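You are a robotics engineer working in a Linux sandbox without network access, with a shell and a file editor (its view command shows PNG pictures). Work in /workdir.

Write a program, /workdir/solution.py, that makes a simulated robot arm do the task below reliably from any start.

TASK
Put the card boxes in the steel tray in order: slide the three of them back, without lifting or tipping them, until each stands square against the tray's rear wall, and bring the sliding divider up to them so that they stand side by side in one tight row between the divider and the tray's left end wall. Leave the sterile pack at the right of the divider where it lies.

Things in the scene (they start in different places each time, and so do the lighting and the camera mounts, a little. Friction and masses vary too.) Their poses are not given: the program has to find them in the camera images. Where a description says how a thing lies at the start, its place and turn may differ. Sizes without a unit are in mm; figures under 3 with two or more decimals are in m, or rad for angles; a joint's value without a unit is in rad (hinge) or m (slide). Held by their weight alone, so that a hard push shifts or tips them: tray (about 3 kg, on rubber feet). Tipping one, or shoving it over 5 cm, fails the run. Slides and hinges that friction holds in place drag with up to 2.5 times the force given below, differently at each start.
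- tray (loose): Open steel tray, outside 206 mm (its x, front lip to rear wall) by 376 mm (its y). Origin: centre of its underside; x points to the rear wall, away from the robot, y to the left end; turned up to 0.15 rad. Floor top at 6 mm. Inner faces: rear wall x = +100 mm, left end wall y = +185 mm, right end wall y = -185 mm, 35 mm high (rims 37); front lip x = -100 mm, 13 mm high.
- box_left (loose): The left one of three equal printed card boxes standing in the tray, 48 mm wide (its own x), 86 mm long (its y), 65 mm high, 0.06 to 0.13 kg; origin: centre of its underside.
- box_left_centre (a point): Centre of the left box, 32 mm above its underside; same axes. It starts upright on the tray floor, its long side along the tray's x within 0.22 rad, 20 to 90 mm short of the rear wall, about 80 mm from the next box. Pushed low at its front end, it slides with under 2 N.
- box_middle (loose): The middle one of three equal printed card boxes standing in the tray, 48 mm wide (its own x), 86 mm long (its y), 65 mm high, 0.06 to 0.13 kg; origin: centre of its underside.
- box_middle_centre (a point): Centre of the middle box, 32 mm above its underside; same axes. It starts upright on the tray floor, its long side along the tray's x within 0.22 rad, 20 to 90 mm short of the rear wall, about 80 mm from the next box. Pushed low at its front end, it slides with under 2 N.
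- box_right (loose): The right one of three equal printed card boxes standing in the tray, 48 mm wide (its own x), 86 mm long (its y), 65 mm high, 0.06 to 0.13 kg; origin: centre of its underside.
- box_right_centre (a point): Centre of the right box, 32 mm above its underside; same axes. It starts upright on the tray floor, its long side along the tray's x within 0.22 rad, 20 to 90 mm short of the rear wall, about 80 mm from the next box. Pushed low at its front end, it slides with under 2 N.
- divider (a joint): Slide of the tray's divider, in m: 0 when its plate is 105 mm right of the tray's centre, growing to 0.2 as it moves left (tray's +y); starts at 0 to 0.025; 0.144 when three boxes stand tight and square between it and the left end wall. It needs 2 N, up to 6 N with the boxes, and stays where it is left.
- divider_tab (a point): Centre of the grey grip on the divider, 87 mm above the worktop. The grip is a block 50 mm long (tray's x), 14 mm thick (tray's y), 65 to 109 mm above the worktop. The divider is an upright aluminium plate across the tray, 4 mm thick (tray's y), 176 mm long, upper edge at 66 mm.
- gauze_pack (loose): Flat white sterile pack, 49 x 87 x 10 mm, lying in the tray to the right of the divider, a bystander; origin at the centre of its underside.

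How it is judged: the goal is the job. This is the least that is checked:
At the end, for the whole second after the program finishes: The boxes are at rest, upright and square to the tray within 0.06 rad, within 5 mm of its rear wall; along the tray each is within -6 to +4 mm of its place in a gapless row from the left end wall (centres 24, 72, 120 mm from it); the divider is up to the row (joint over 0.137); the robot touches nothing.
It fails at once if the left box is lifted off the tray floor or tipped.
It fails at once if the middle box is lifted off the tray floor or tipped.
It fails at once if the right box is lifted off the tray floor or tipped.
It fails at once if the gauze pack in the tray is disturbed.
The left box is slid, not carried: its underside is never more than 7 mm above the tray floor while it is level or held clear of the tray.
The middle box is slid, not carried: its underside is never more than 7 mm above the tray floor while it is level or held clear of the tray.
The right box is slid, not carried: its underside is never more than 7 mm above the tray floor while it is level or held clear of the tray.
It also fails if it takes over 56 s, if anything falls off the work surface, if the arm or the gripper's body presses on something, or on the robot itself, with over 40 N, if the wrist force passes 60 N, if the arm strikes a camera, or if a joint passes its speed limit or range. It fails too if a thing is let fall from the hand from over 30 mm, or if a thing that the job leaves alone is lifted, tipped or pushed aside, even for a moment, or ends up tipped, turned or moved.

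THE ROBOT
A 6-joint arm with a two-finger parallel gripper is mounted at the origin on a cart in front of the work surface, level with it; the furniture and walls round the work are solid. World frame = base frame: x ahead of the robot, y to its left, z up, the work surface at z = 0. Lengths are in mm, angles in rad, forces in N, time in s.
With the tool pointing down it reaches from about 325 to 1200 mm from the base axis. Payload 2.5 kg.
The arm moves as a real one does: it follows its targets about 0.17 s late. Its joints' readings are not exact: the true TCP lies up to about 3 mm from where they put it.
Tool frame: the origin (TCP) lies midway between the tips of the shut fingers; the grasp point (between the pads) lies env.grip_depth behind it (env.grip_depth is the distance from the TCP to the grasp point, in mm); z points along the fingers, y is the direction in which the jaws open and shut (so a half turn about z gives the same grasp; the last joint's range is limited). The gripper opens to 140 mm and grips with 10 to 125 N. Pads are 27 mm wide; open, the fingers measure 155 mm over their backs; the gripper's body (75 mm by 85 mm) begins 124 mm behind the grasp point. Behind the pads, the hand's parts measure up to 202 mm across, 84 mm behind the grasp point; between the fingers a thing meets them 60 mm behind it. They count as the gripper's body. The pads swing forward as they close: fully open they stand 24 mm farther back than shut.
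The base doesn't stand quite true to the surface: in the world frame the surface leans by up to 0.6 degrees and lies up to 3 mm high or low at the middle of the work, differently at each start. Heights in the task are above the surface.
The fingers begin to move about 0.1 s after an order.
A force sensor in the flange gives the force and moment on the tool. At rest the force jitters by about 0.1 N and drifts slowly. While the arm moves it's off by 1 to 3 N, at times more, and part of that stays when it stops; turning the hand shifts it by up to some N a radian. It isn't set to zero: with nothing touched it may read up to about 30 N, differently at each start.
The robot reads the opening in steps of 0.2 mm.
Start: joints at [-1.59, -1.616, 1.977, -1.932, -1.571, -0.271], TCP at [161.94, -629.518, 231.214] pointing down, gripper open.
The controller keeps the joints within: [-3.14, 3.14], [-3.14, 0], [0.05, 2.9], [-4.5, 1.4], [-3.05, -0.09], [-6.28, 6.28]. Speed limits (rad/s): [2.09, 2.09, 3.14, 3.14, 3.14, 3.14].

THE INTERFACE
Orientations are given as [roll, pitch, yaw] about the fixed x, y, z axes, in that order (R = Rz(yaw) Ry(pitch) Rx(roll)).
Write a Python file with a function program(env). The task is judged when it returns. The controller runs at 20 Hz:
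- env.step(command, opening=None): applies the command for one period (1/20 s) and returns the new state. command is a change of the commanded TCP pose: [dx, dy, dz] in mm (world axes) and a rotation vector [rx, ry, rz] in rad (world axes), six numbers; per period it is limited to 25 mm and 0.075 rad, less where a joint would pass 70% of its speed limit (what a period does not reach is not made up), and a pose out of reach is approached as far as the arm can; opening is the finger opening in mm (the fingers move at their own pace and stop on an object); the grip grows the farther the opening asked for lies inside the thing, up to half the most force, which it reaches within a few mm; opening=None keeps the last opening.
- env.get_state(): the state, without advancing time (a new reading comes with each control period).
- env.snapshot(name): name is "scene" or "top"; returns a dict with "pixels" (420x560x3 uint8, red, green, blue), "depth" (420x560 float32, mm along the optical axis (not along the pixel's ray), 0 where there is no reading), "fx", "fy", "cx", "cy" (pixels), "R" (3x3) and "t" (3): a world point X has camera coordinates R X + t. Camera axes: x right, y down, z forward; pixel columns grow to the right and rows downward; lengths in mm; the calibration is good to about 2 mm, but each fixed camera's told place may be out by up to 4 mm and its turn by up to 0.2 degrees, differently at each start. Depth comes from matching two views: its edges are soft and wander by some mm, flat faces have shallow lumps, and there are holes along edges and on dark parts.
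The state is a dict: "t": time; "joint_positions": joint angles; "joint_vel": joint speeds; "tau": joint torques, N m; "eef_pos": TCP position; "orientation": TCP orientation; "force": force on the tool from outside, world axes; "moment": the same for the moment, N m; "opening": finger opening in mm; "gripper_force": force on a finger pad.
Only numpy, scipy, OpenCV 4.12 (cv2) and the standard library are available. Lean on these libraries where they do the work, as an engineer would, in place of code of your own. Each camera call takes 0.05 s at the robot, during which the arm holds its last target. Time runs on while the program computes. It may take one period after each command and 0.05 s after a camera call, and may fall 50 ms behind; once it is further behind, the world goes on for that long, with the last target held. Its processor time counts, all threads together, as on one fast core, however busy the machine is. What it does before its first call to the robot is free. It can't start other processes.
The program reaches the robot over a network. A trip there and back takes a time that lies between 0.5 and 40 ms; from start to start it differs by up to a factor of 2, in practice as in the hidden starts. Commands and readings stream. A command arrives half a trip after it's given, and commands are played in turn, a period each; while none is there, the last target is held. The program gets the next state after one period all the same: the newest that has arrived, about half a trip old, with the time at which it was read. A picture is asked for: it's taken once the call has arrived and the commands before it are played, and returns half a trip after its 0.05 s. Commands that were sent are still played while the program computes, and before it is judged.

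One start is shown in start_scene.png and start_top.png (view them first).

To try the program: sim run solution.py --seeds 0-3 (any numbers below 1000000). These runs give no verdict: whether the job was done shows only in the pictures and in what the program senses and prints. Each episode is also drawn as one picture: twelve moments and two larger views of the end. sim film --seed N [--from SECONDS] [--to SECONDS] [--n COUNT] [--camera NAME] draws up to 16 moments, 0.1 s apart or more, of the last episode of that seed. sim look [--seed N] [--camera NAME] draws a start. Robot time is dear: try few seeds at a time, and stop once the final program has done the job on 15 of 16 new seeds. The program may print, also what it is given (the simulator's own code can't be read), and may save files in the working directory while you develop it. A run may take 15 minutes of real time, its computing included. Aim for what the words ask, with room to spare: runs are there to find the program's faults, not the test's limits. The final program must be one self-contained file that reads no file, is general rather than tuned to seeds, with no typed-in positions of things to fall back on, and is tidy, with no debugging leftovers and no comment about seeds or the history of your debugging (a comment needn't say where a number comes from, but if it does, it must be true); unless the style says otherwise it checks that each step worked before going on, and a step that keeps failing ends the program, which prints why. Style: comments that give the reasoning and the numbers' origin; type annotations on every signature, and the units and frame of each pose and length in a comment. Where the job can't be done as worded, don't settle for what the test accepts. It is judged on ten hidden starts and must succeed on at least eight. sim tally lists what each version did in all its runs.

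View /workdir/start_scene.png

View /workdir/start_top.png

```bash
cd /workdir; ls -la; sim --help; sim run --help; sim look --help; sim film --help; nproc; python3 -c "import matplotlib; print(matplotlib.__version__)"
```

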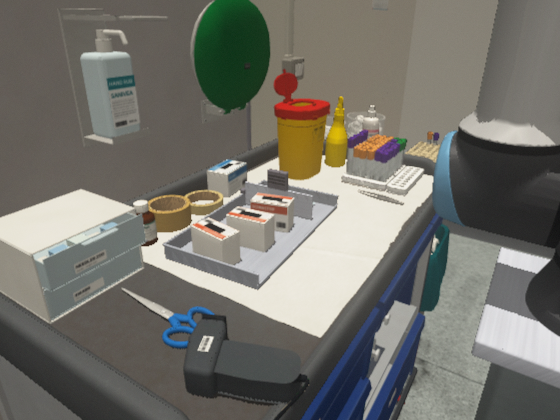

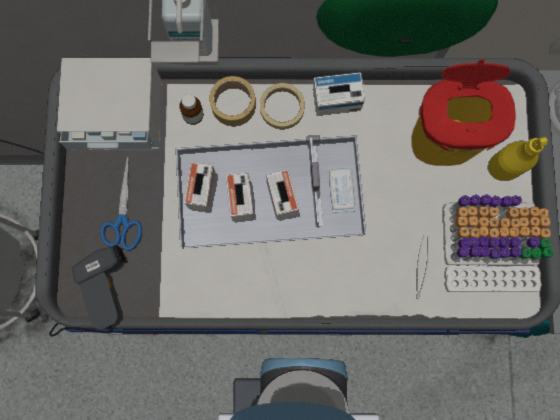

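```text
total 656
drwxr-xr-x  3 agent agent   4096 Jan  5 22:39 .
drwxr-xr-x 23 root  root    4096 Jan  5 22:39 ..
drwxr-xr-x  2 agent agent   4096 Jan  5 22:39 pics
-rw-r--r--  1 agent agent 332130 Jan  1  1970 start_scene.png
-rw-r--r--  1 agent agent 320445 Jan  1  1970 start_top.png
usage: sim [-h] {run,look,film,tally} ...

positional arguments:
  {run,look,film,tally}

options:
  -h, --help            show this help message and exit
usage: sim run [-h] [--seeds SEEDS] [--film] program

positional arguments:
  program

options:
  -h, --help     show this help message and exit
  --seeds SEEDS
  --film
usage: sim look [-h] [--seed SEED] [--camera CAMERA]

options:
  -h, --help       show this help message and exit
  --seed SEED
  --camera CAMERA
usage: sim film [-h] [--seed SEED] [--from START] [--to STOP] [--n N]
                [--camera CAMERA]

options:
  -h, --help       show this help message and exit
  --seed SEED
  --from START
  --to STOP
  --n N
  --camera CAMERA
4
Traceback (most recent call last):
  File "<string>", line 1, in <module>
    import matplotlib; print(matplotlib.__version__)
    ^^^^^^^^^^^^^^^^^
ModuleNotFoundError: No module named 'matplotlib'
```

```bash
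cd /workdir; ls -la . pics; sim tally; mkdir -p data; cat > grab.py <<'E'
import numpy as np, pickle, time
def program(env):
    s=env.get_state(); print(s, env.grip_depth)
    d={'top':[env.snapshot('top') for _ in range(3)],'scene':[env.snapshot('scene') for _ in range(2)]}
    key=int(abs(d['top'][0]['t'][0])*1e4)%100000
    print(key, {k:v for k,v in d['top'][0].items() if k not in('pixels','depth')}, {k:v for k,v in d['scene'][0].items() if k not in('pixels','depth')})
    pickle.dump(d,open('data/g%05d.pkl'%key,'wb'))
E
time sim run grab.py --seeds 0-5; ls data; python3 -c "import cv2,scipy;print(cv2.__version__)"
```

```text
.:
total 656
drwxr-xr-x  3 agent agent   4096 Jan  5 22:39 .
drwxr-xr-x 23 root  root    4096 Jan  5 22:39 ..
drwxr-xr-x  2 agent agent   4096 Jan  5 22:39 pics
-rw-r--r--  1 agent agent 332130 Jan  1  1970 start_scene.png
-rw-r--r--  1 agent agent 320445 Jan  1  1970 start_top.png

pics:
total 8
drwxr-xr-x 2 agent agent 4096 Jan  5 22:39 .
drwxr-xr-x 3 agent agent 4096 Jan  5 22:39 ..
no runs yet
seed 0: ran (1.57 s)
  peaks (forces smoothed over 0.04 s; joint_speed as a share of its limit): {'wrist_N': 0.03, 'joint_speed': 0.0}
  printed:
    {'t': 0.0, 'joint_positions': array([-1.59000256, -1.61630125,  1.9774049 , -1.931899  , -1.570799  ,
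           -0.27100679]), 'joint_vel': array([ 5.43837622e-04, -2.57900476e-04, -6.80404248e-04, -1.38712271e-04,
           -6.56128306e-04, -7.73230268e-05]), 'tau': array([-1.59756892e-01, -3.97379788e+01, -4.48298207e+01, -4.29029648e+00,
            8.78269720e-03,  3.77634396e-03]), 'eef_pos': array([ 161.93902435, -629.5156702 ,  231.2110702 ]), 'orientation': array([ 3.14159034e+00,  1.65904731e-06, -1.31899577e+00]), 'force': array([  3.22187911,   5.97913723, -10.00144704]), 'moment': array([ 0.20677059, -0.01277748,  0.06004591]), 'gripper_force': 0.0, 'opening': 139.968} 18.8
    62978 {'fx': 670.3901821032563, 'fy': 670.3901821032563, 'cx': 273.67803901175296, 'cy': 207.60108585899675, 'R': array([[ 0.00401205, -0.9999873 , -0.00305131],
           [-0.98351685, -0.00339433, -0.18078463],
           [ 0.18077198,  0.00372633, -0.98351797]]), 't': array([  56.29785157,  558.1827006 , 1295.83814021])} {'fx': 411.107281653774, 'fy': 411.107281653774, 'cx': 279.8283158619056, 'cy': 201.00625401975708, 'R': array([[-0.89033971, -0.45456463, -0.02581091],
           [-0.15914652,  0.36382714, -0.91777023],
           [ 0.42657659, -0.81301956, -0.39627213]]), 't': array([479.00949661, 145.68136292, 669.61664026])}
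seed 1: ran (1.58 s)
  peaks (forces smoothed over 0.04 s; joint_speed as a share of its limit): {'wrist_N': 0.04, 'joint_speed': 0.0}
  printed:
    {'t': 0.0, 'joint_positions': array([-1.58999943, -1.61629831,  1.9774004 , -1.93190208, -1.57079809,
           -0.27099842]), 'joint_vel': array([-0.00010283,  0.00019366, -0.0004877 , -0.00024246,  0.0013798 ,
            0.00071427]), 'tau': array([ 3.77340546e-01, -4.02529602e+01, -4.47138590e+01, -4.27384597e+00,
            3.82953397e-02,  8.74066674e-03]), 'eef_pos': array([ 161.94124876, -629.51895495,  231.21254374]), 'orientation': array([ 3.14158998e+00, -3.06022699e-06, -1.31900101e+00]), 'force': array([ 0.8314591 , -5.85217627, -2.58311192]), 'moment': array([0.02354291, 0.00117751, 0.02082658]), 'gripper_force': 0.0, 'opening': 139.968} 18.8
    86990 {'fx': 670.3901821032563, 'fy': 670.3901821032563, 'cx': 273.67803901175296, 'cy': 207.60108585899675, 'R': array([[-0.01911472, -0.99980078,  0.0057469 ],
           [-0.98874484,  0.01804965, -0.14851889],
           [ 0.14838557, -0.00852111, -0.98889287]]), 't': array([  48.6990307 ,  526.97105502, 1308.10697566])} {'fx': 411.107281653774, 'fy': 411.107281653774, 'cx': 279.8283158619056, 'cy': 201.00625401975708, 'R': array([[-0.86875711, -0.49522428,  0.00374061],
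           [-0.20321661,  0.34958851, -0.91459876],
           [ 0.45162384, -0.79532433, -0.4043453 ]]), 't': array([518.38895668, 158.95203559, 664.26148061])}
seed 2: ran (1.58 s)
  peaks (forces smoothed over 0.04 s; joint_speed as a share of its limit): {'wrist_N': 0.04, 'joint_speed': 0.0}
  printed:
    {'t': 0.0, 'joint_positions': array([-1.58999506, -1.61629824,  1.97740265, -1.93189942, -1.57080158,
           -0.27099567]), 'joint_vel': array([-7.71251367e-04, -7.68562342e-05,  6.31957489e-05,  9.51541492e-04,
            6.98019003e-04, -8.70734697e-04]), 'tau': array([-2.82623839e-01, -3.96417336e+01, -4.48560673e+01, -4.29438041e+00,
            5.32708397e-03, -6.72273485e-03]), 'eef_pos': array([ 161.94278062, -629.51600674,  231.2107089 ]), 'orientation': array([ 3.14158794e+00,  2.67835814e-06, -1.31899939e+00]), 'force': array([-0.24279868, -2.10499816, -8.62344683]), 'moment': array([ 0.0373505 , -0.13122196,  0.03245011]), 'gripper_force': 0.0, 'opening': 139.968} 18.8
    19466 {'fx': 670.3901821032563, 'fy': 670.3901821032563, 'cx': 273.67803901175296, 'cy': 207.60108585899675, 'R': array([[-0.02869729, -0.99948461, -0.0143865 ],
           [-0.983769  ,  0.03079059, -0.17677808],
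           [ 0.17712994,  0.00907994, -0.98414559]]), 't': array([  61.94669556,  539.39199678, 1320.1377808 ])} {'fx': 411.107281653774, 'fy': 411.107281653774, 'cx': 279.8283158619056, 'cy': 201.00625401975708, 'R': array([[-0.87578662, -0.48269593, -0.00156124],
           [-0.19634231,  0.35918762, -0.91237819],
           [ 0.44096202, -0.79874207, -0.40934534]]), 't': array([481.15917167, 159.62284136, 665.67818689])}
seed 3: ran (1.58 s)
  peaks (forces smoothed over 0.04 s; joint_speed as a share of its limit): {'wrist_N': 0.02, 'joint_speed': 0.0}
  printed:
    {'t': 0.0, 'joint_positions': array([-1.58999832, -1.61629876,  1.97739932, -1.93189979, -1.57079383,
           -0.27099989]), 'joint_vel': array([-5.53212444e-04,  3.64922927e-04,  5.05373513e-05,  1.43036995e-04,
            1.15763416e-04, -6.00051838e-04]), 'tau': array([-4.91541775e-01, -3.99699739e+01, -4.47868846e+01, -4.27356261e+00,
           -9.77126228e-03, -1.42333766e-03]), 'eef_pos': array([ 161.94348883, -629.51856564,  231.21326098]), 'orientation': array([-3.14159102e+00, -3.46938693e-06, -1.31899843e+00]), 'force': array([2.86842587, 0.09468217, 0.47533779]), 'moment': array([-0.0107357 , -0.03554601,  0.02990938]), 'gripper_force': 0.0, 'opening': 139.968} 18.8
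    45405 {'fx': 670.3901821032563, 'fy': 670.3901821032563, 'cx': 273.67803901175296, 'cy': 207.60108585899675, 'R': array([[-0.01234993, -0.99988409, -0.00890447],
           [-0.98475844,  0.0137072 , -0.17338665],
           [ 0.17348861,  0.00662744, -0.98481358]]), 't': array([  54.54050284,  538.0996384 , 1313.32678253])} {'fx': 411.107281653774, 'fy': 411.107281653774, 'cx': 279.8283158619056, 'cy': 201.00625401975708, 'R': array([[-0.87054863, -0.49196119,  0.01092078],
           [-0.20331874,  0.33939491, -0.91840764],
           [ 0.44811446, -0.80173891, -0.3954847 ]]), 't': array([492.8230809 , 170.88730602, 667.41230011])}
seed 4: ran (1.57 s)
  peaks (forces smoothed over 0.04 s; joint_speed as a share of its limit): {'wrist_N': 0.03, 'joint_speed': 0.0}
  printed:
    {'t': 0.0, 'joint_positions': array([-1.58999862, -1.61629818,  1.97740168, -1.9318971 , -1.57079732,
           -0.27100041]), 'joint_vel': array([-0.00022857,  0.00013726, -0.00058616, -0.00018682, -0.00122275,
            0.00041999]), 'tau': array([ 3.08540728e-01, -4.03576481e+01, -4.47024123e+01, -4.26893046e+00,
            1.41501739e-02, -5.07961362e-03]), 'eef_pos': array([ 161.94208412, -629.51632528,  231.21103234]), 'orientation': array([ 3.14159242e+00,  2.88443606e-06, -1.31899820e+00]), 'force': array([-7.25932275, -0.70377788, -2.1402967 ]), 'moment': array([-0.03558968,  0.19983785,  0.07137167]), 'gripper_force': 0.0, 'opening': 139.968} 18.8
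    30778 {'fx': 670.3901821032563, 'fy': 670.3901821032563, 'cx': 273.67803901175296, 'cy': 207.60108585899675, 'R': array([[-0.03117926, -0.99949862,  0.00551034],
           [-0.98374413,  0.02971142, -0.17710086],
           [ 0.17684835, -0.01094264, -0.98417728]]), 't': array([  53.07781501,  562.4482879 , 1292.74939255])} {'fx': 411.107281653774, 'fy': 411.107281653774, 'cx': 279.8283158619056, 'cy': 201.00625401975708, 'R': array([[-0.87664954, -0.48095946,  0.01278977],
           [-0.21025384,  0.35905073, -0.90932717],
           [ 0.43275732, -0.79985034, -0.41588523]]), 't': array([503.07389778, 168.32011945, 689.37674363])}
seed 5: ran (1.59 s)
  peaks (forces smoothed over 0.04 s; joint_speed as a share of its limit): {'wrist_N': 0.03, 'joint_speed': 0.0}
  printed:
    {'t': 0.0, 'joint_positions': array([-1.58999794, -1.61630152,  1.97740088, -1.93190472, -1.57079667,
           -0.27100447]), 'joint_vel': array([-2.58550653e-04,  5.77435069e-04, -9.42202885e-04, -4.61985697e-04,
           -3.83853034e-04,  7.61239000e-05]), 'tau': array([-2.62694747e-01, -3.95420437e+01, -4.48912844e+01, -4.28865089e+00,
           -1.23171335e-03,  4.35237194e-03]), 'eef_pos': array([ 161.94268401, -629.51924817,  231.21455952]), 'orientation': array([ 3.14158990e+00, -8.61738432e-06, -1.31899347e+00]), 'force': array([ 1.27948493, -7.00037393, -1.40087299]), 'moment': array([-0.48493646, -0.04560714, -0.22612849]), 'gripper_force': 0.0, 'opening': 139.968} 18.8
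    30749 {'fx': 670.3901821032563, 'fy': 670.3901821032563, 'cx': 273.67803901175296, 'cy': 207.60108585899675, 'R': array([[-0.01827575, -0.99980125, -0.0079662 ],
           [-0.98210736,  0.0194448 , -0.18731532],
           [ 0.18743299,  0.00440034, -0.98226753]]), 't': array([  53.07494047,  547.88679481, 1316.23193063])} {'fx': 411.107281653774, 'fy': 411.107281653774, 'cx': 279.8283158619056, 'cy': 201.00625401975708, 'R': array([[-0.86753855, -0.49710079, -0.01636041],
           [-0.171176  ,  0.3292969 , -0.92858081],
           [ 0.46698569, -0.80277915, -0.37076948]]), 't': array([519.2290271 , 170.06403991, 662.94611702])}
6 run
g19466.pkl
g30749.pkl
g30778.pkl
g45405.pkl
g62978.pkl
g86990.pkl
4.12.0

real	0m20.837s
user	0m0.031s
sys	0m0.008s
```

```bash
cd /workdir; ls pics; i=0; for k in 62978 86990 19466 45405 30778 30749; do mv data/g$k.pkl data/s$i.pkl; i=$((i+1)); done
cat > viz.py <<'E'
import numpy as np,cv2,pickle
def cloud(s):
    v,u=np.indices(s['depth'].shape); d=s['depth']
    P=np.stack([(u-s['cx'])/s['fx']*d,(v-s['cy'])/s['fy']*d,d],-1)
    W=(P-s['t'])@s['R']; W[d==0]=np.nan; return W
def col(z,lo,hi):
    c=cv2.applyColorMap(np.clip(np.nan_to_num((z-lo)/(hi-lo))*255,0,255).astype(np.uint8),cv2.COLORMAP_TURBO); c[np.isnan(z)]=0; return c
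if __name__=='__main__':
    rows=[];full=[]
    for i in range(6):
        d=pickle.load(open(f'data/s{i}.pkl','rb'))
        s=d['top'][0];W=cloud(s)
        print(np.nanstd(cloud(d['top'][1])[260:300,200:400,2]-W[260:300,200:400,2]),np.nanstd(W[260:300,200:400,2]),np.nanmean(W[260:300,200:400,2]), -s['R'].T@s['t'],-d['scene'][0]['R'].T@d['scene'][0]['t'])
        full.append(s['pixels'][...,::-1])
        if i<3:
            f=lambda a:cv2.resize(a[100:290,140:400],None,fx=3,fy=3,interpolation=cv2.INTER_NEAREST)
            rows.append(np.hstack([f(s['pixels'][...,::-1]),f(col(W[...,2],-10,120))]))
        if i==0:
            s2=d['scene'][0];W2=cloud(s2)
            f=lambda a:cv2.resize(a[150:290,160:346],(560,420),interpolation=cv2.INTER_NEAREST)
            cv2.imwrite('v3.png',np.vstack([np.hstack([col(W[...,2],-10,500),col(W2[...,2],-10,500)]),np.hstack([f(s2['pixels'][...,::-1]),f(col(W2[...,2],-10,120))])]))
    cv2.imwrite('v1.png',np.vstack(rows)); cv2.imwrite('v2.png',np.vstack([np.hstack(full[:3]),np.hstack(full[3:])]))
E
python3 viz.py
```

View /workdir/v1.png

View /workdir/v2.png

View /workdir/v3.png

```text
4.52983971704923 7.035447828226684 10.593834348575802 [ 314.50499376   53.36306802 1375.56274042] [164.02307386 709.14936814 411.41609978]
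4.303381790435721 3.1899079375653967 -1.3916990994402305 [ 327.86657211   50.32421042 1371.56295259] [182.65946762 729.45430861 412.02925284]
4.3188155051416395 3.4081620650318976 -3.1289673902993735 [ 298.57890007   33.31979749 1395.4516513 ] [159.1946836  706.62419974 418.87986528]
4.697235014580764 10.210144861720275 3.174023628788112 [ 302.72448889   38.45434602 1387.16699503] [164.69394756 719.5419588  415.51355203]
4.266827434069999 4.029207958265151 4.986963214940564 [ 326.33953678   50.48615004 1371.61218219] [178.07661829 732.92091074 433.32546719]
4.383838776272356 5.195881953859945 1.8490878811656748 [ 292.34834677   36.61897506 1395.9422908 ] [169.97573242 734.3069165  412.21319374]
```

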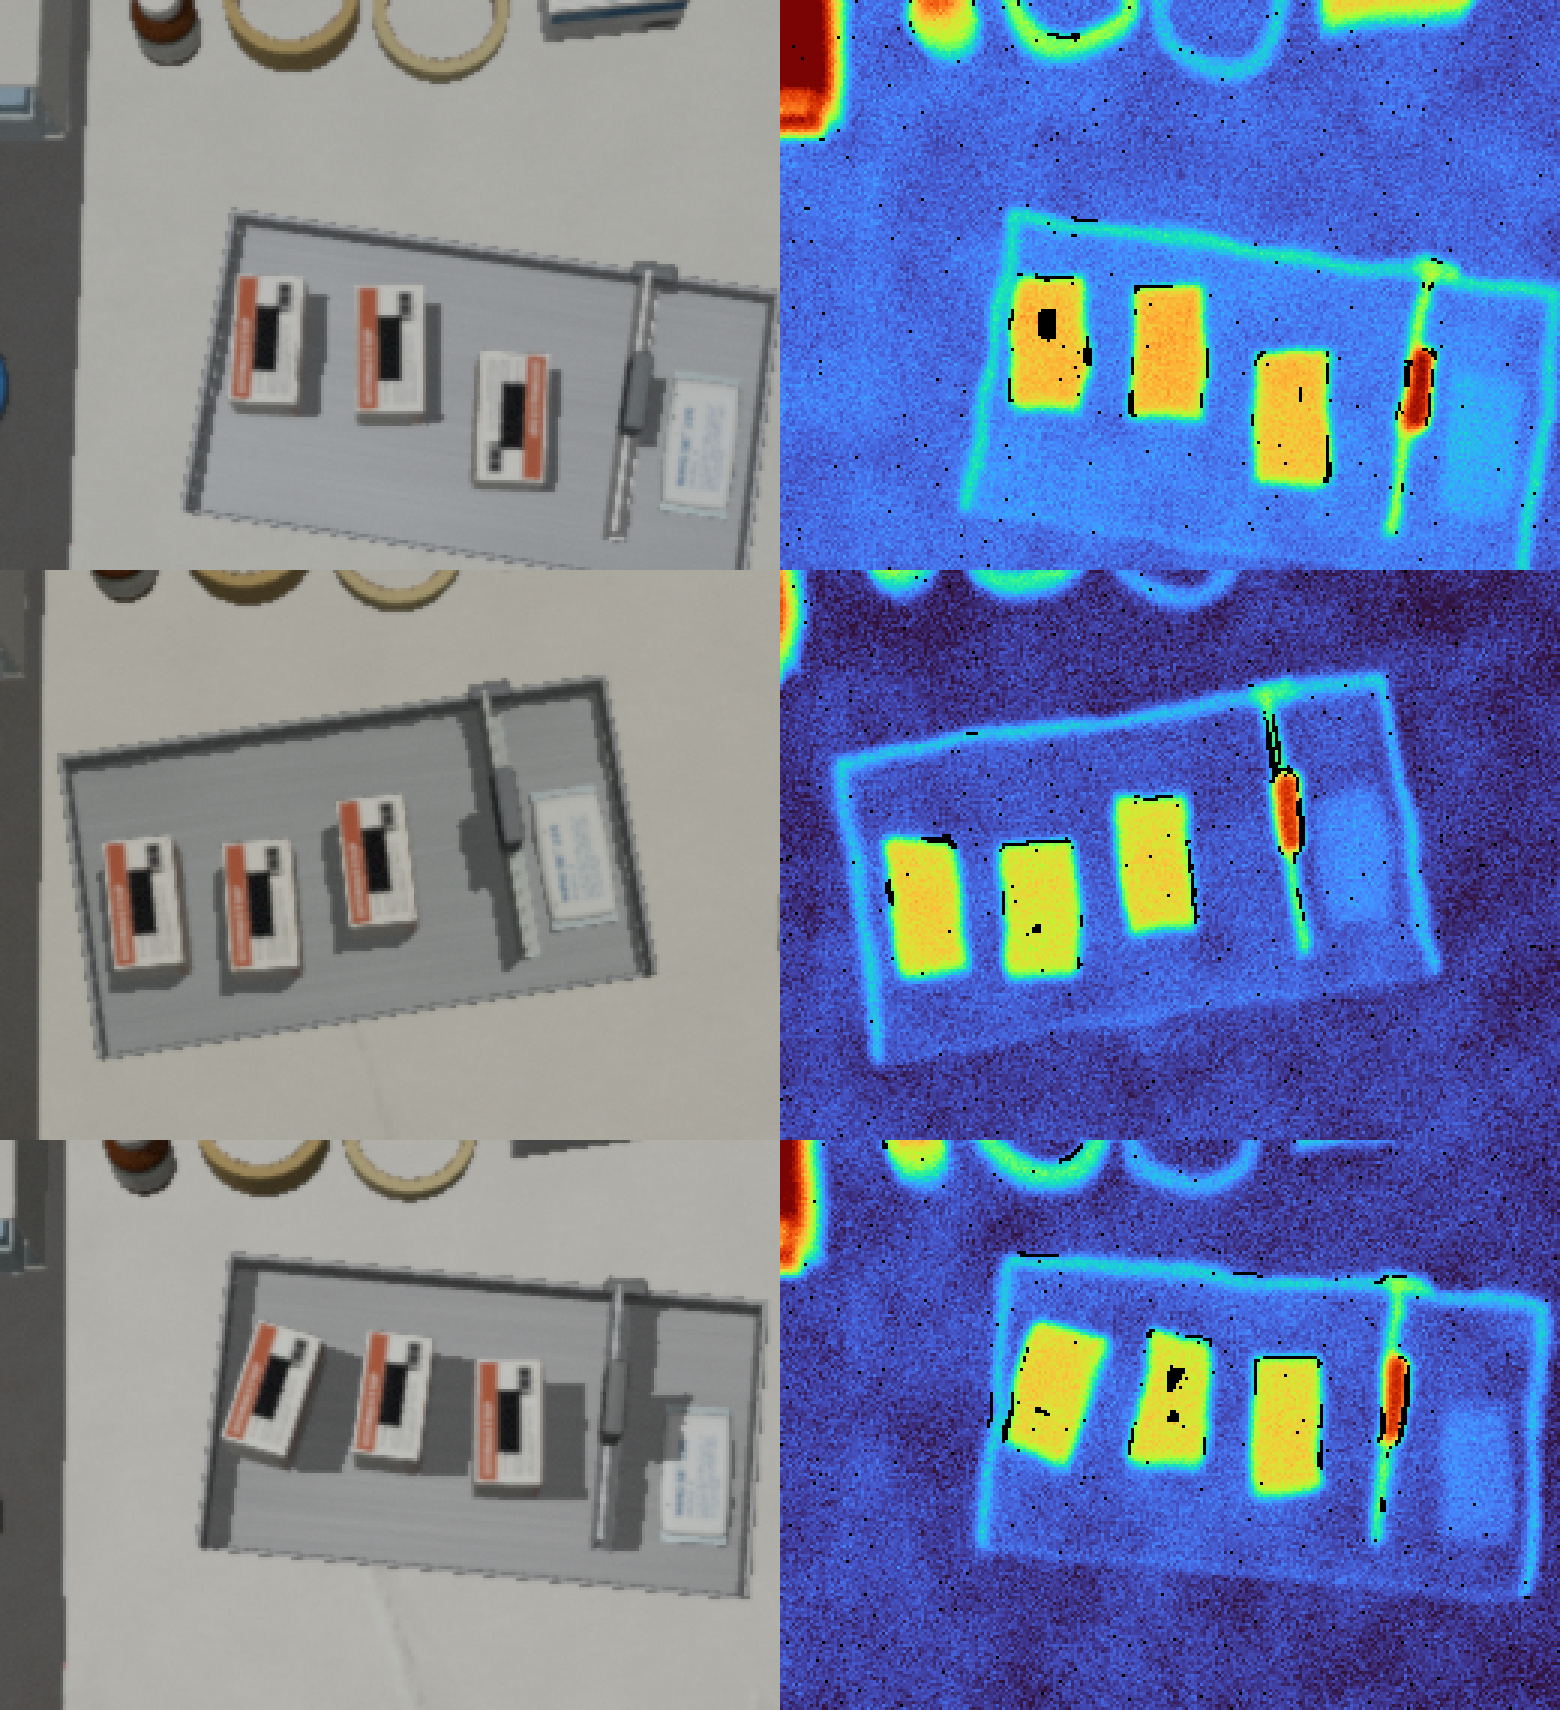

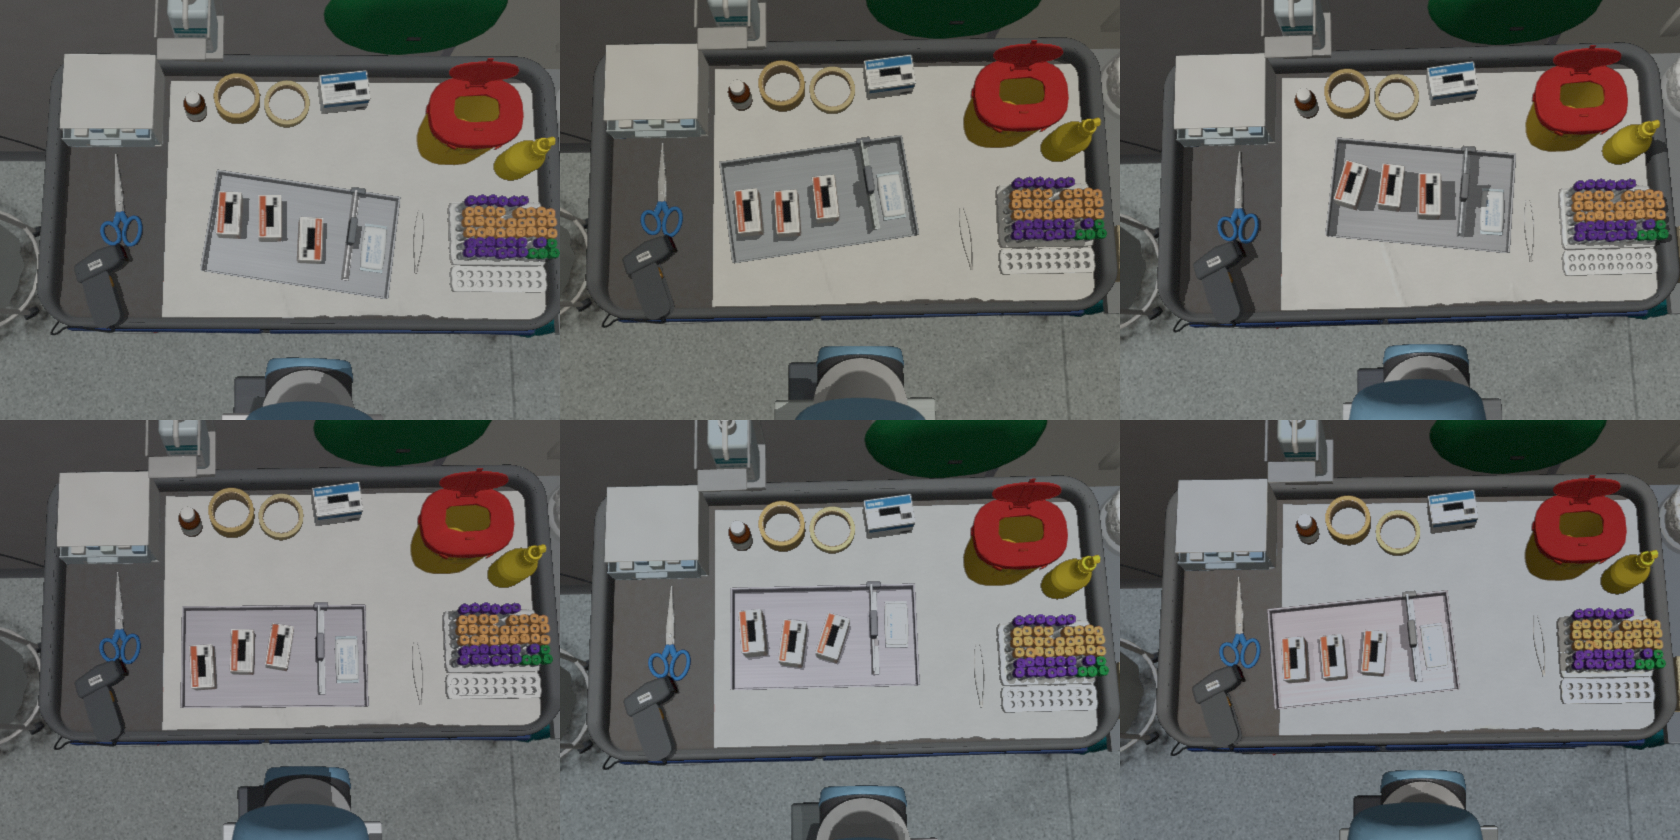

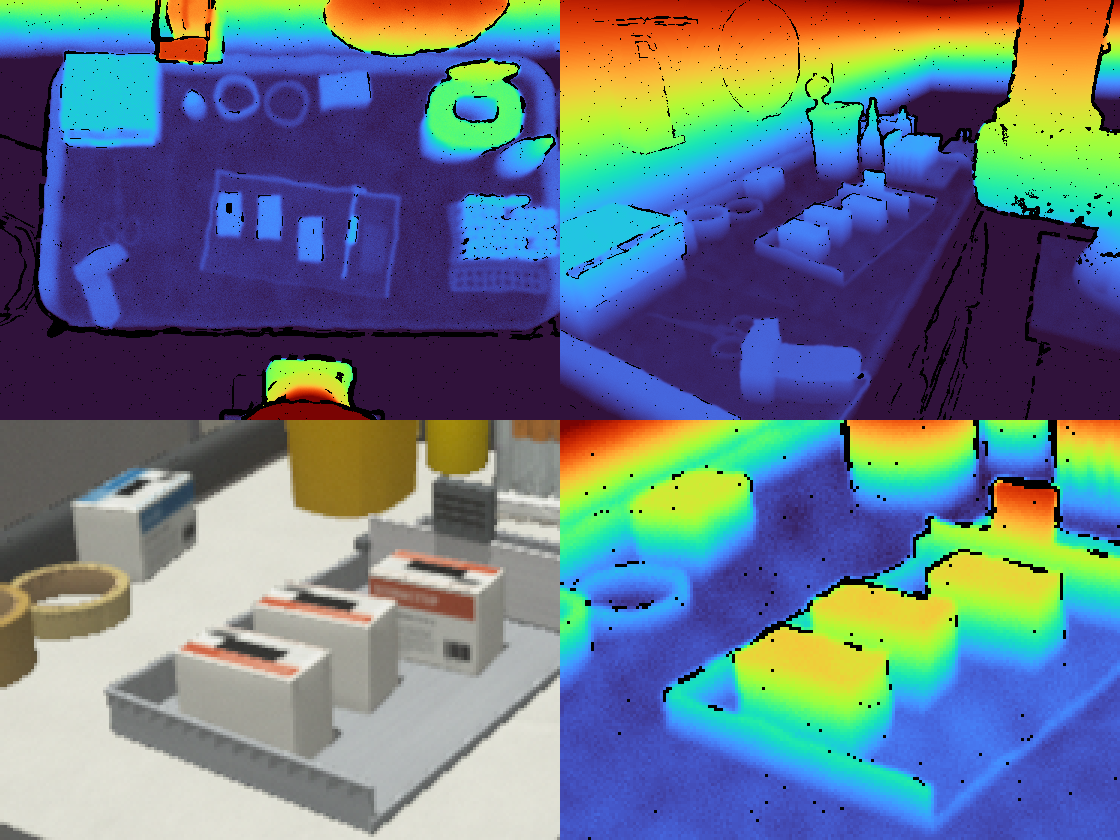

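```bash
cd /workdir; cat > part1.py <<'E'
"""Square three card boxes against a tray's rear wall and close the row with the divider.

Units: mm, rad, N, s. Frames:
  world  the robot's base; z up, worktop at z = 0.
  tray   origin under the tray's centre, x to the rear wall, y to the left end, z up.
A planar pose is the array [x mm, y mm, yaw rad]. Heights are above the worktop.
"""
from __future__ import annotations

from typing import Any, NamedTuple

import cv2
import numpy as np
from scipy import ndimage, optimize
from scipy.spatial.transform import Rotation

# Sizes from the task description (mm, tray frame).
REAR_WALL_X = 100.0
END_WALL_Y = 185.0
RIM_X, RIM_Y = 101.5, 186.5  # midway between the walls' inner and outer faces
WALL_TOP = 35.0
BOX_LENGTH, BOX_WIDTH = 86.0, 48.0
BOX_TOP = 71.0  # 6 mm floor + 65 mm box
TAB_LENGTH, TAB_THICKNESS, TAB_TOP = 50.0, 14.0, 109.0
DIVIDER_TIGHT_Y = 39.0  # plate at -105 mm + 144 mm of slide

# Views rectified to the tray frame cover +-130 by +-210 mm at 1 mm a cell (rows x, columns y).
GRID = np.stack(np.meshgrid(np.arange(-130.0, 131), np.arange(-210.0, 211), indexing="ij"), -1)


class StepFailed(Exception):
    """A step did not work; the message says why."""


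class Layout(NamedTuple):
    """What one look from above found."""

    tray: np.ndarray  # planar pose, world frame
    boxes: np.ndarray  # 3 planar poses, left to right, tray frame; yaw 0 = long side along x
    tab: np.ndarray  # centre of the divider's grip, [x, y] mm, tray frame


def transform(pose: np.ndarray, points: np.ndarray) -> np.ndarray:
    """Map points (..., 2; mm) from the frame of a planar pose into that pose's parent frame."""
    c, s = np.cos(pose[2]), np.sin(pose[2])
    return np.asarray(points) @ np.array([[c, s], [-s, c]]) + pose[:2]


# ---------------------------------------------------------------- perception


class TopView:
    """Colour and height above the worktop, averaged over several top-camera frames."""

    def __init__(self, shots: list[dict[str, Any]]) -> None:
        self.camera = cam = shots[0]
        self.colour = np.mean([s["pixels"] for s in shots], axis=0, dtype=np.float32)
        depths = np.array([s["depth"] for s in shots])
        readings = (depths > 0).sum(axis=0)
        depth = depths.sum(axis=0) / np.maximum(readings, 1)
        # Holes (edges, black print) take the nearest reading.
        nearest = ndimage.distance_transform_edt(readings == 0, return_distances=False, return_indices=True)
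        depth = depth[tuple(nearest)]
        v, u = np.indices(depth.shape)
        rays = np.stack([(u - cam["cx"]) / cam["fx"], (v - cam["cy"]) / cam["fy"], np.ones(u.shape)], -1)
        cloud = (rays * depth[..., None] - cam["t"]) @ cam["R"]  # mm, world frame
        # The worktop leans and the depth is biased, so heights are taken from a plane
        # fitted to the worktop, in a band (mm) that narrows from around z = 0.
        sparse = cloud[::4, ::4].reshape(-1, 3)
        design = np.column_stack([sparse[:, :2], np.ones(len(sparse))])
        plane = np.zeros(3)
        for band in (20.0, 10.0, 5.0, 4.0):
            near = np.abs(sparse[:, 2] - design @ plane) < band
            plane = np.linalg.lstsq(design[near], sparse[near, 2], rcond=None)[0]
        self.height = (cloud[..., 2] - cloud[..., :2] @ plane[:2] - plane[2]).astype(np.float32)

    def sample(self, image: np.ndarray, xy: np.ndarray, z: float) -> np.ndarray:
        """Read an image where the points xy (rows, columns, 2; mm, world) at height z (mm) appear.

        Placing things by their known heights keeps the depth's bias out of x and y.
        """
        cam = self.camera
        p = xy @ cam["R"][:, :2].T + cam["R"][:, 2] * z + cam["t"]
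        u = (cam["fx"] * p[..., 0] / p[..., 2] + cam["cx"]).astype(np.float32)
        v = (cam["fy"] * p[..., 1] / p[..., 2] + cam["cy"]).astype(np.float32)
        return cv2.remap(image, u, v, cv2.INTER_CUBIC)


def find_tray(view: TopView) -> np.ndarray:
    """Return the tray's planar pose (world frame), from the U that its three walls make."""
    # A top-hat keeps ridges under 9 pixels (18 mm) wide; anything much taller than a wall is left out.
    height = cv2.GaussianBlur(np.maximum(view.height, 0), (0, 0), 0.8)
    ridges = np.minimum(cv2.morphologyEx(height, cv2.MORPH_TOPHAT, np.ones((9, 9), np.uint8)), WALL_TOP)
    ridges[height > WALL_TOP + 10] = 0
    corners = np.array([[-RIM_X, RIM_Y], [RIM_X, RIM_Y], [RIM_X, -RIM_Y], [-RIM_X, -RIM_Y]])  # mm, tray frame

    # Coarse search in 4 mm cells over the arm's whole reach ahead and the stated +-0.15 rad with margin.
    cell, half = 4.0, 54
    area = np.stack(np.meshgrid(np.arange(50, 1200, cell), np.arange(-700, 700, cell), indexing="ij"), -1)
    ridge_map = view.sample(ridges, area, WALL_TOP)
    best_score, coarse = -np.inf, np.zeros(3)
    for yaw in np.linspace(-0.21, 0.21, 15):
        template = np.zeros((2 * half + 1, 2 * half + 1), np.float32)
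        outline = transform(np.array([0, 0, yaw]), corners)[:, ::-1] / cell + half
        cv2.polylines(template, [np.rint(outline).astype(np.int32)], False, 1.0)
        template = cv2.GaussianBlur(template, (0, 0), 1.0)
        _, score, _, (col, row) = cv2.minMaxLoc(cv2.matchTemplate(ridge_map, template, cv2.TM_CCOEFF))
        if score > best_score:
            best_score, coarse = score, np.append(area[row + half, col + half], yaw)

    rim = np.array([np.linspace(a, b, 150) for a, b in zip(corners, corners[1:])])
    fit = optimize.minimize(
        lambda pose: -float(view.sample(ridges, transform(pose, rim), WALL_TOP).mean()),
        coarse,
        method="Nelder-Mead",
        options={"initial_simplex": np.vstack([coarse, coarse + np.diag([3, 3, 0.02])]), "xatol": 0.02, "fatol": 0.01},
    )
    # The walls stand 29 mm over the floor; blurred, they must still show a quarter of that.
    if -fit.fun < 7.0:
        raise StepFailed("the tray's walls are not visible from above")
    return fit.x


def find_tab(view: TopView, tray: np.ndarray) -> np.ndarray:
    """Return the grip's centre ([x, y] mm, tray frame); tray is a planar pose, world frame."""
    # The grip is the only thing in the tray that is taller than the boxes.
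    height = view.sample(view.height, transform(tray, GRID), TAB_TOP)
    inside = (np.abs(GRID) < [REAR_WALL_X, END_WALL_Y]).all(axis=-1)
    labels, count = ndimage.label(inside & (height > (BOX_TOP + TAB_TOP) / 2) & (height < TAB_TOP + 20))
    areas = np.bincount(labels.ravel())[1:]
    if count == 0 or not 0.25 < areas.max() / (TAB_LENGTH * TAB_THICKNESS) < 2.0:
        raise StepFailed("the divider's grip is not visible from above")
    return GRID[labels == areas.argmax() + 1].mean(axis=0)


def refine_box(view: TopView, tray: np.ndarray, centre: np.ndarray) -> np.ndarray:
    """Return a box's planar pose (tray frame) from its rough centre ([x, y] mm, tray frame).

    Depth edges wander but colour edges do not. The lid's outline and print run along the
    box's axes, so at the right yaw they add up to the sharpest row and column profiles.
    tray is a planar pose, world frame.
    """
    along, across = np.arange(-50, 50.1, 0.5), np.arange(-31, 31.1, 0.5)  # mm: the lid and 7 mm round it
    patch = np.stack(np.meshgrid(along, across, indexing="ij"), -1)
    # Each profile is averaged over every fourth line of the lid, short of the corners.
    end_strip = patch[:, np.abs(across) < BOX_WIDTH / 2 - 3][:, ::4]
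    side_strip = patch[np.abs(along) < BOX_LENGTH / 2 - 3][::4].swapaxes(0, 1)

    def edge_profile(strip: np.ndarray, yaw: float) -> np.ndarray:
        """Colour change from row to row of a strip (mm, box frame) laid at a yaw (rad, tray frame)."""
        colour = view.sample(view.colour, transform(tray, transform(np.append(centre, yaw), strip)), BOX_TOP)
        return np.linalg.norm(np.gradient(colour.mean(axis=1), axis=0), axis=1)

    yaws = np.arange(-0.45, 0.451, 0.01)  # twice the stated 0.22 rad
    on_lid = np.abs(across) < BOX_WIDTH / 2 + 1
    sharpness = [np.sum(edge_profile(side_strip, yaw)[on_lid] ** 2) for yaw in yaws]
    yaw = yaws[np.argmax(ndimage.gaussian_filter1d(sharpness, 1.5))]
    DBG.append((edge_profile(end_strip, yaw), edge_profile(side_strip, yaw)))
    return np.append(centre, yaw)
DBG=[]

def find_boxes(view: TopView, tray: np.ndarray, tab: np.ndarray) -> np.ndarray:
    """Return the boxes' planar poses (tray frame), left to right.

    tray is a planar pose, world frame; tab is [x, y] mm, tray frame.
    """
    height = view.sample(view.height, transform(tray, GRID), BOX_TOP)
    x, y = GRID[..., 0], GRID[..., 1]
    compartment = (np.abs(x) < REAR_WALL_X + 6) & (y < END_WALL_Y + 6) & (y > tab[1] + 2)
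    # Lids are what stands well above the walls; the opening removes the thin divider and its grip.
    lids = (compartment & (height > (WALL_TOP + BOX_TOP) / 2 + 5)).astype(np.uint8)
    cells = GRID[cv2.morphologyEx(lids, cv2.MORPH_OPEN, np.ones((17, 17), np.uint8)) > 0]
    seen = len(cells) / (BOX_LENGTH * BOX_WIDTH)
    if not 2.5 < seen < 3.5:
        raise StepFailed(f"expected the lids of 3 upright boxes, saw the area of {seen:.1f}")
    # Three equal areas from left to right separate the boxes whether they touch or not.
    thirds = np.array_split(cells[np.argsort(-cells[:, 1])], 3)
    return np.array([refine_box(view, tray, third.mean(axis=0)) for third in thirds])


def find_layout(view: TopView) -> Layout:
    """Find the tray and what stands in it."""
    tray = find_tray(view)
    tab = find_tab(view, tray)
    return Layout(tray, find_boxes(view, tray, tab), tab)
E
cat > t1.py <<'E'
import pickle,time,sys
from part1 import *
from viz import cloud
np.set_printoptions(precision=3,suppress=True)
def overlay(s,L,k=4,size=(800,520)):
    def pr(xy,z):
        p=np.c_[transform(L.tray,xy),np.full(len(xy),z)]@s['R'].T+s['t']
        return np.c_[s['fx']*p[:,0]/p[:,2]+s['cx'],s['fy']*p[:,1]/p[:,2]+s['cy']]
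    c=pr(np.zeros((1,2)),30)[0]
    M=np.array([[k,0,size[0]/2-k*c[0]],[0,k,size[1]/2-k*c[1]]])
    im=cv2.warpAffine(s['pixels'][...,::-1].copy(),M,size,flags=cv2.INTER_CUBIC)
    sq=np.array([[1,1],[1,-1],[-1,-1],[-1,1.]])
    def dr(xy,z,cl): cv2.polylines(im,[np.rint((pr(xy,z)*k+M[:,2])*16).astype(np.int32)],True,cl,1,cv2.LINE_AA,4)
    dr(sq*[101.5,186.5],36,(0,255,0))
    for b in L.boxes: dr(transform(b,sq*[43,24]),71,(255,0,0))
    dr(sq*[25,7]+L.tab,109,(0,255,255))
    return im
if __name__=='__main__':
  ims=[];im2=[]
  for i in range(6):
    d=pickle.load(open(f'data/s{i}.pkl','rb'))
    t=time.process_time();L=find_layout(TopView(d['top']));print(i,time.process_time()-t,L.tray,L.tab,L.boxes.ravel())
    for e,sd in DBG[-3:]: print('    ',[(float(o+0.5*p.argmax()),round(float(p.max()))) for p,o in((e[4:24],-48),(e[-24:-4],38.5),(sd[4:24],-29),(sd[-24:-4],19.5))])
    for s in d['top'][:2]:
        l=find_layout(TopView([s]));print('   ',l.tray-L.tray,l.tab-L.tab,(l.boxes-L.boxes).ravel())
    ims.append(overlay(d['top'][0],L));im2.append(overlay(d['scene'][0],L))
  cv2.imwrite('v1.png',np.vstack([np.hstack(ims[i:i+2]) for i in(0,2,4)]))
  cv2.imwrite('v2.png',np.vstack([np.hstack(im2[i:i+2]) for i in(0,2,4)]))
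  W=np.vstack([cloud(d['scene'][0]).reshape(-1,3),cloud(d['top'][0]).reshape(-1,3)])
  for x in range(850,200,-50): print(x,' '.join('%4d'%max([0,*W[(abs(W[:,0]-x)<25)&(abs(W[:,1]-y)<25),2]]) for y in range(500,-850,-50)))
E
python3 t1.py
```

View /workdir/v1.png

View /workdir/v2.png

```text
Traceback (most recent call last):
  File "/workdir/t1.py", line 22, in <module>
    t=time.process_time();L=find_layout(TopView(d['top']));print(i,time.process_time()-t,L.tray,L.tab,L.boxes.ravel())
                            ~~~~~~~~~~~^^^^^^^^^^^^^^^^^^^
  File "/workdir/part1.py", line 185, in find_layout
    return Layout(tray, find_boxes(view, tray, tab), tab)
                        ~~~~~~~~~~^^^^^^^^^^^^^^^^^
  File "/workdir/part1.py", line 175, in find_boxes
    raise StepFailed(f"expected the lids of 3 upright boxes, saw the area of {seen:.1f}")
part1.StepFailed: expected the lids of 3 upright boxes, saw the area of 2.4
```

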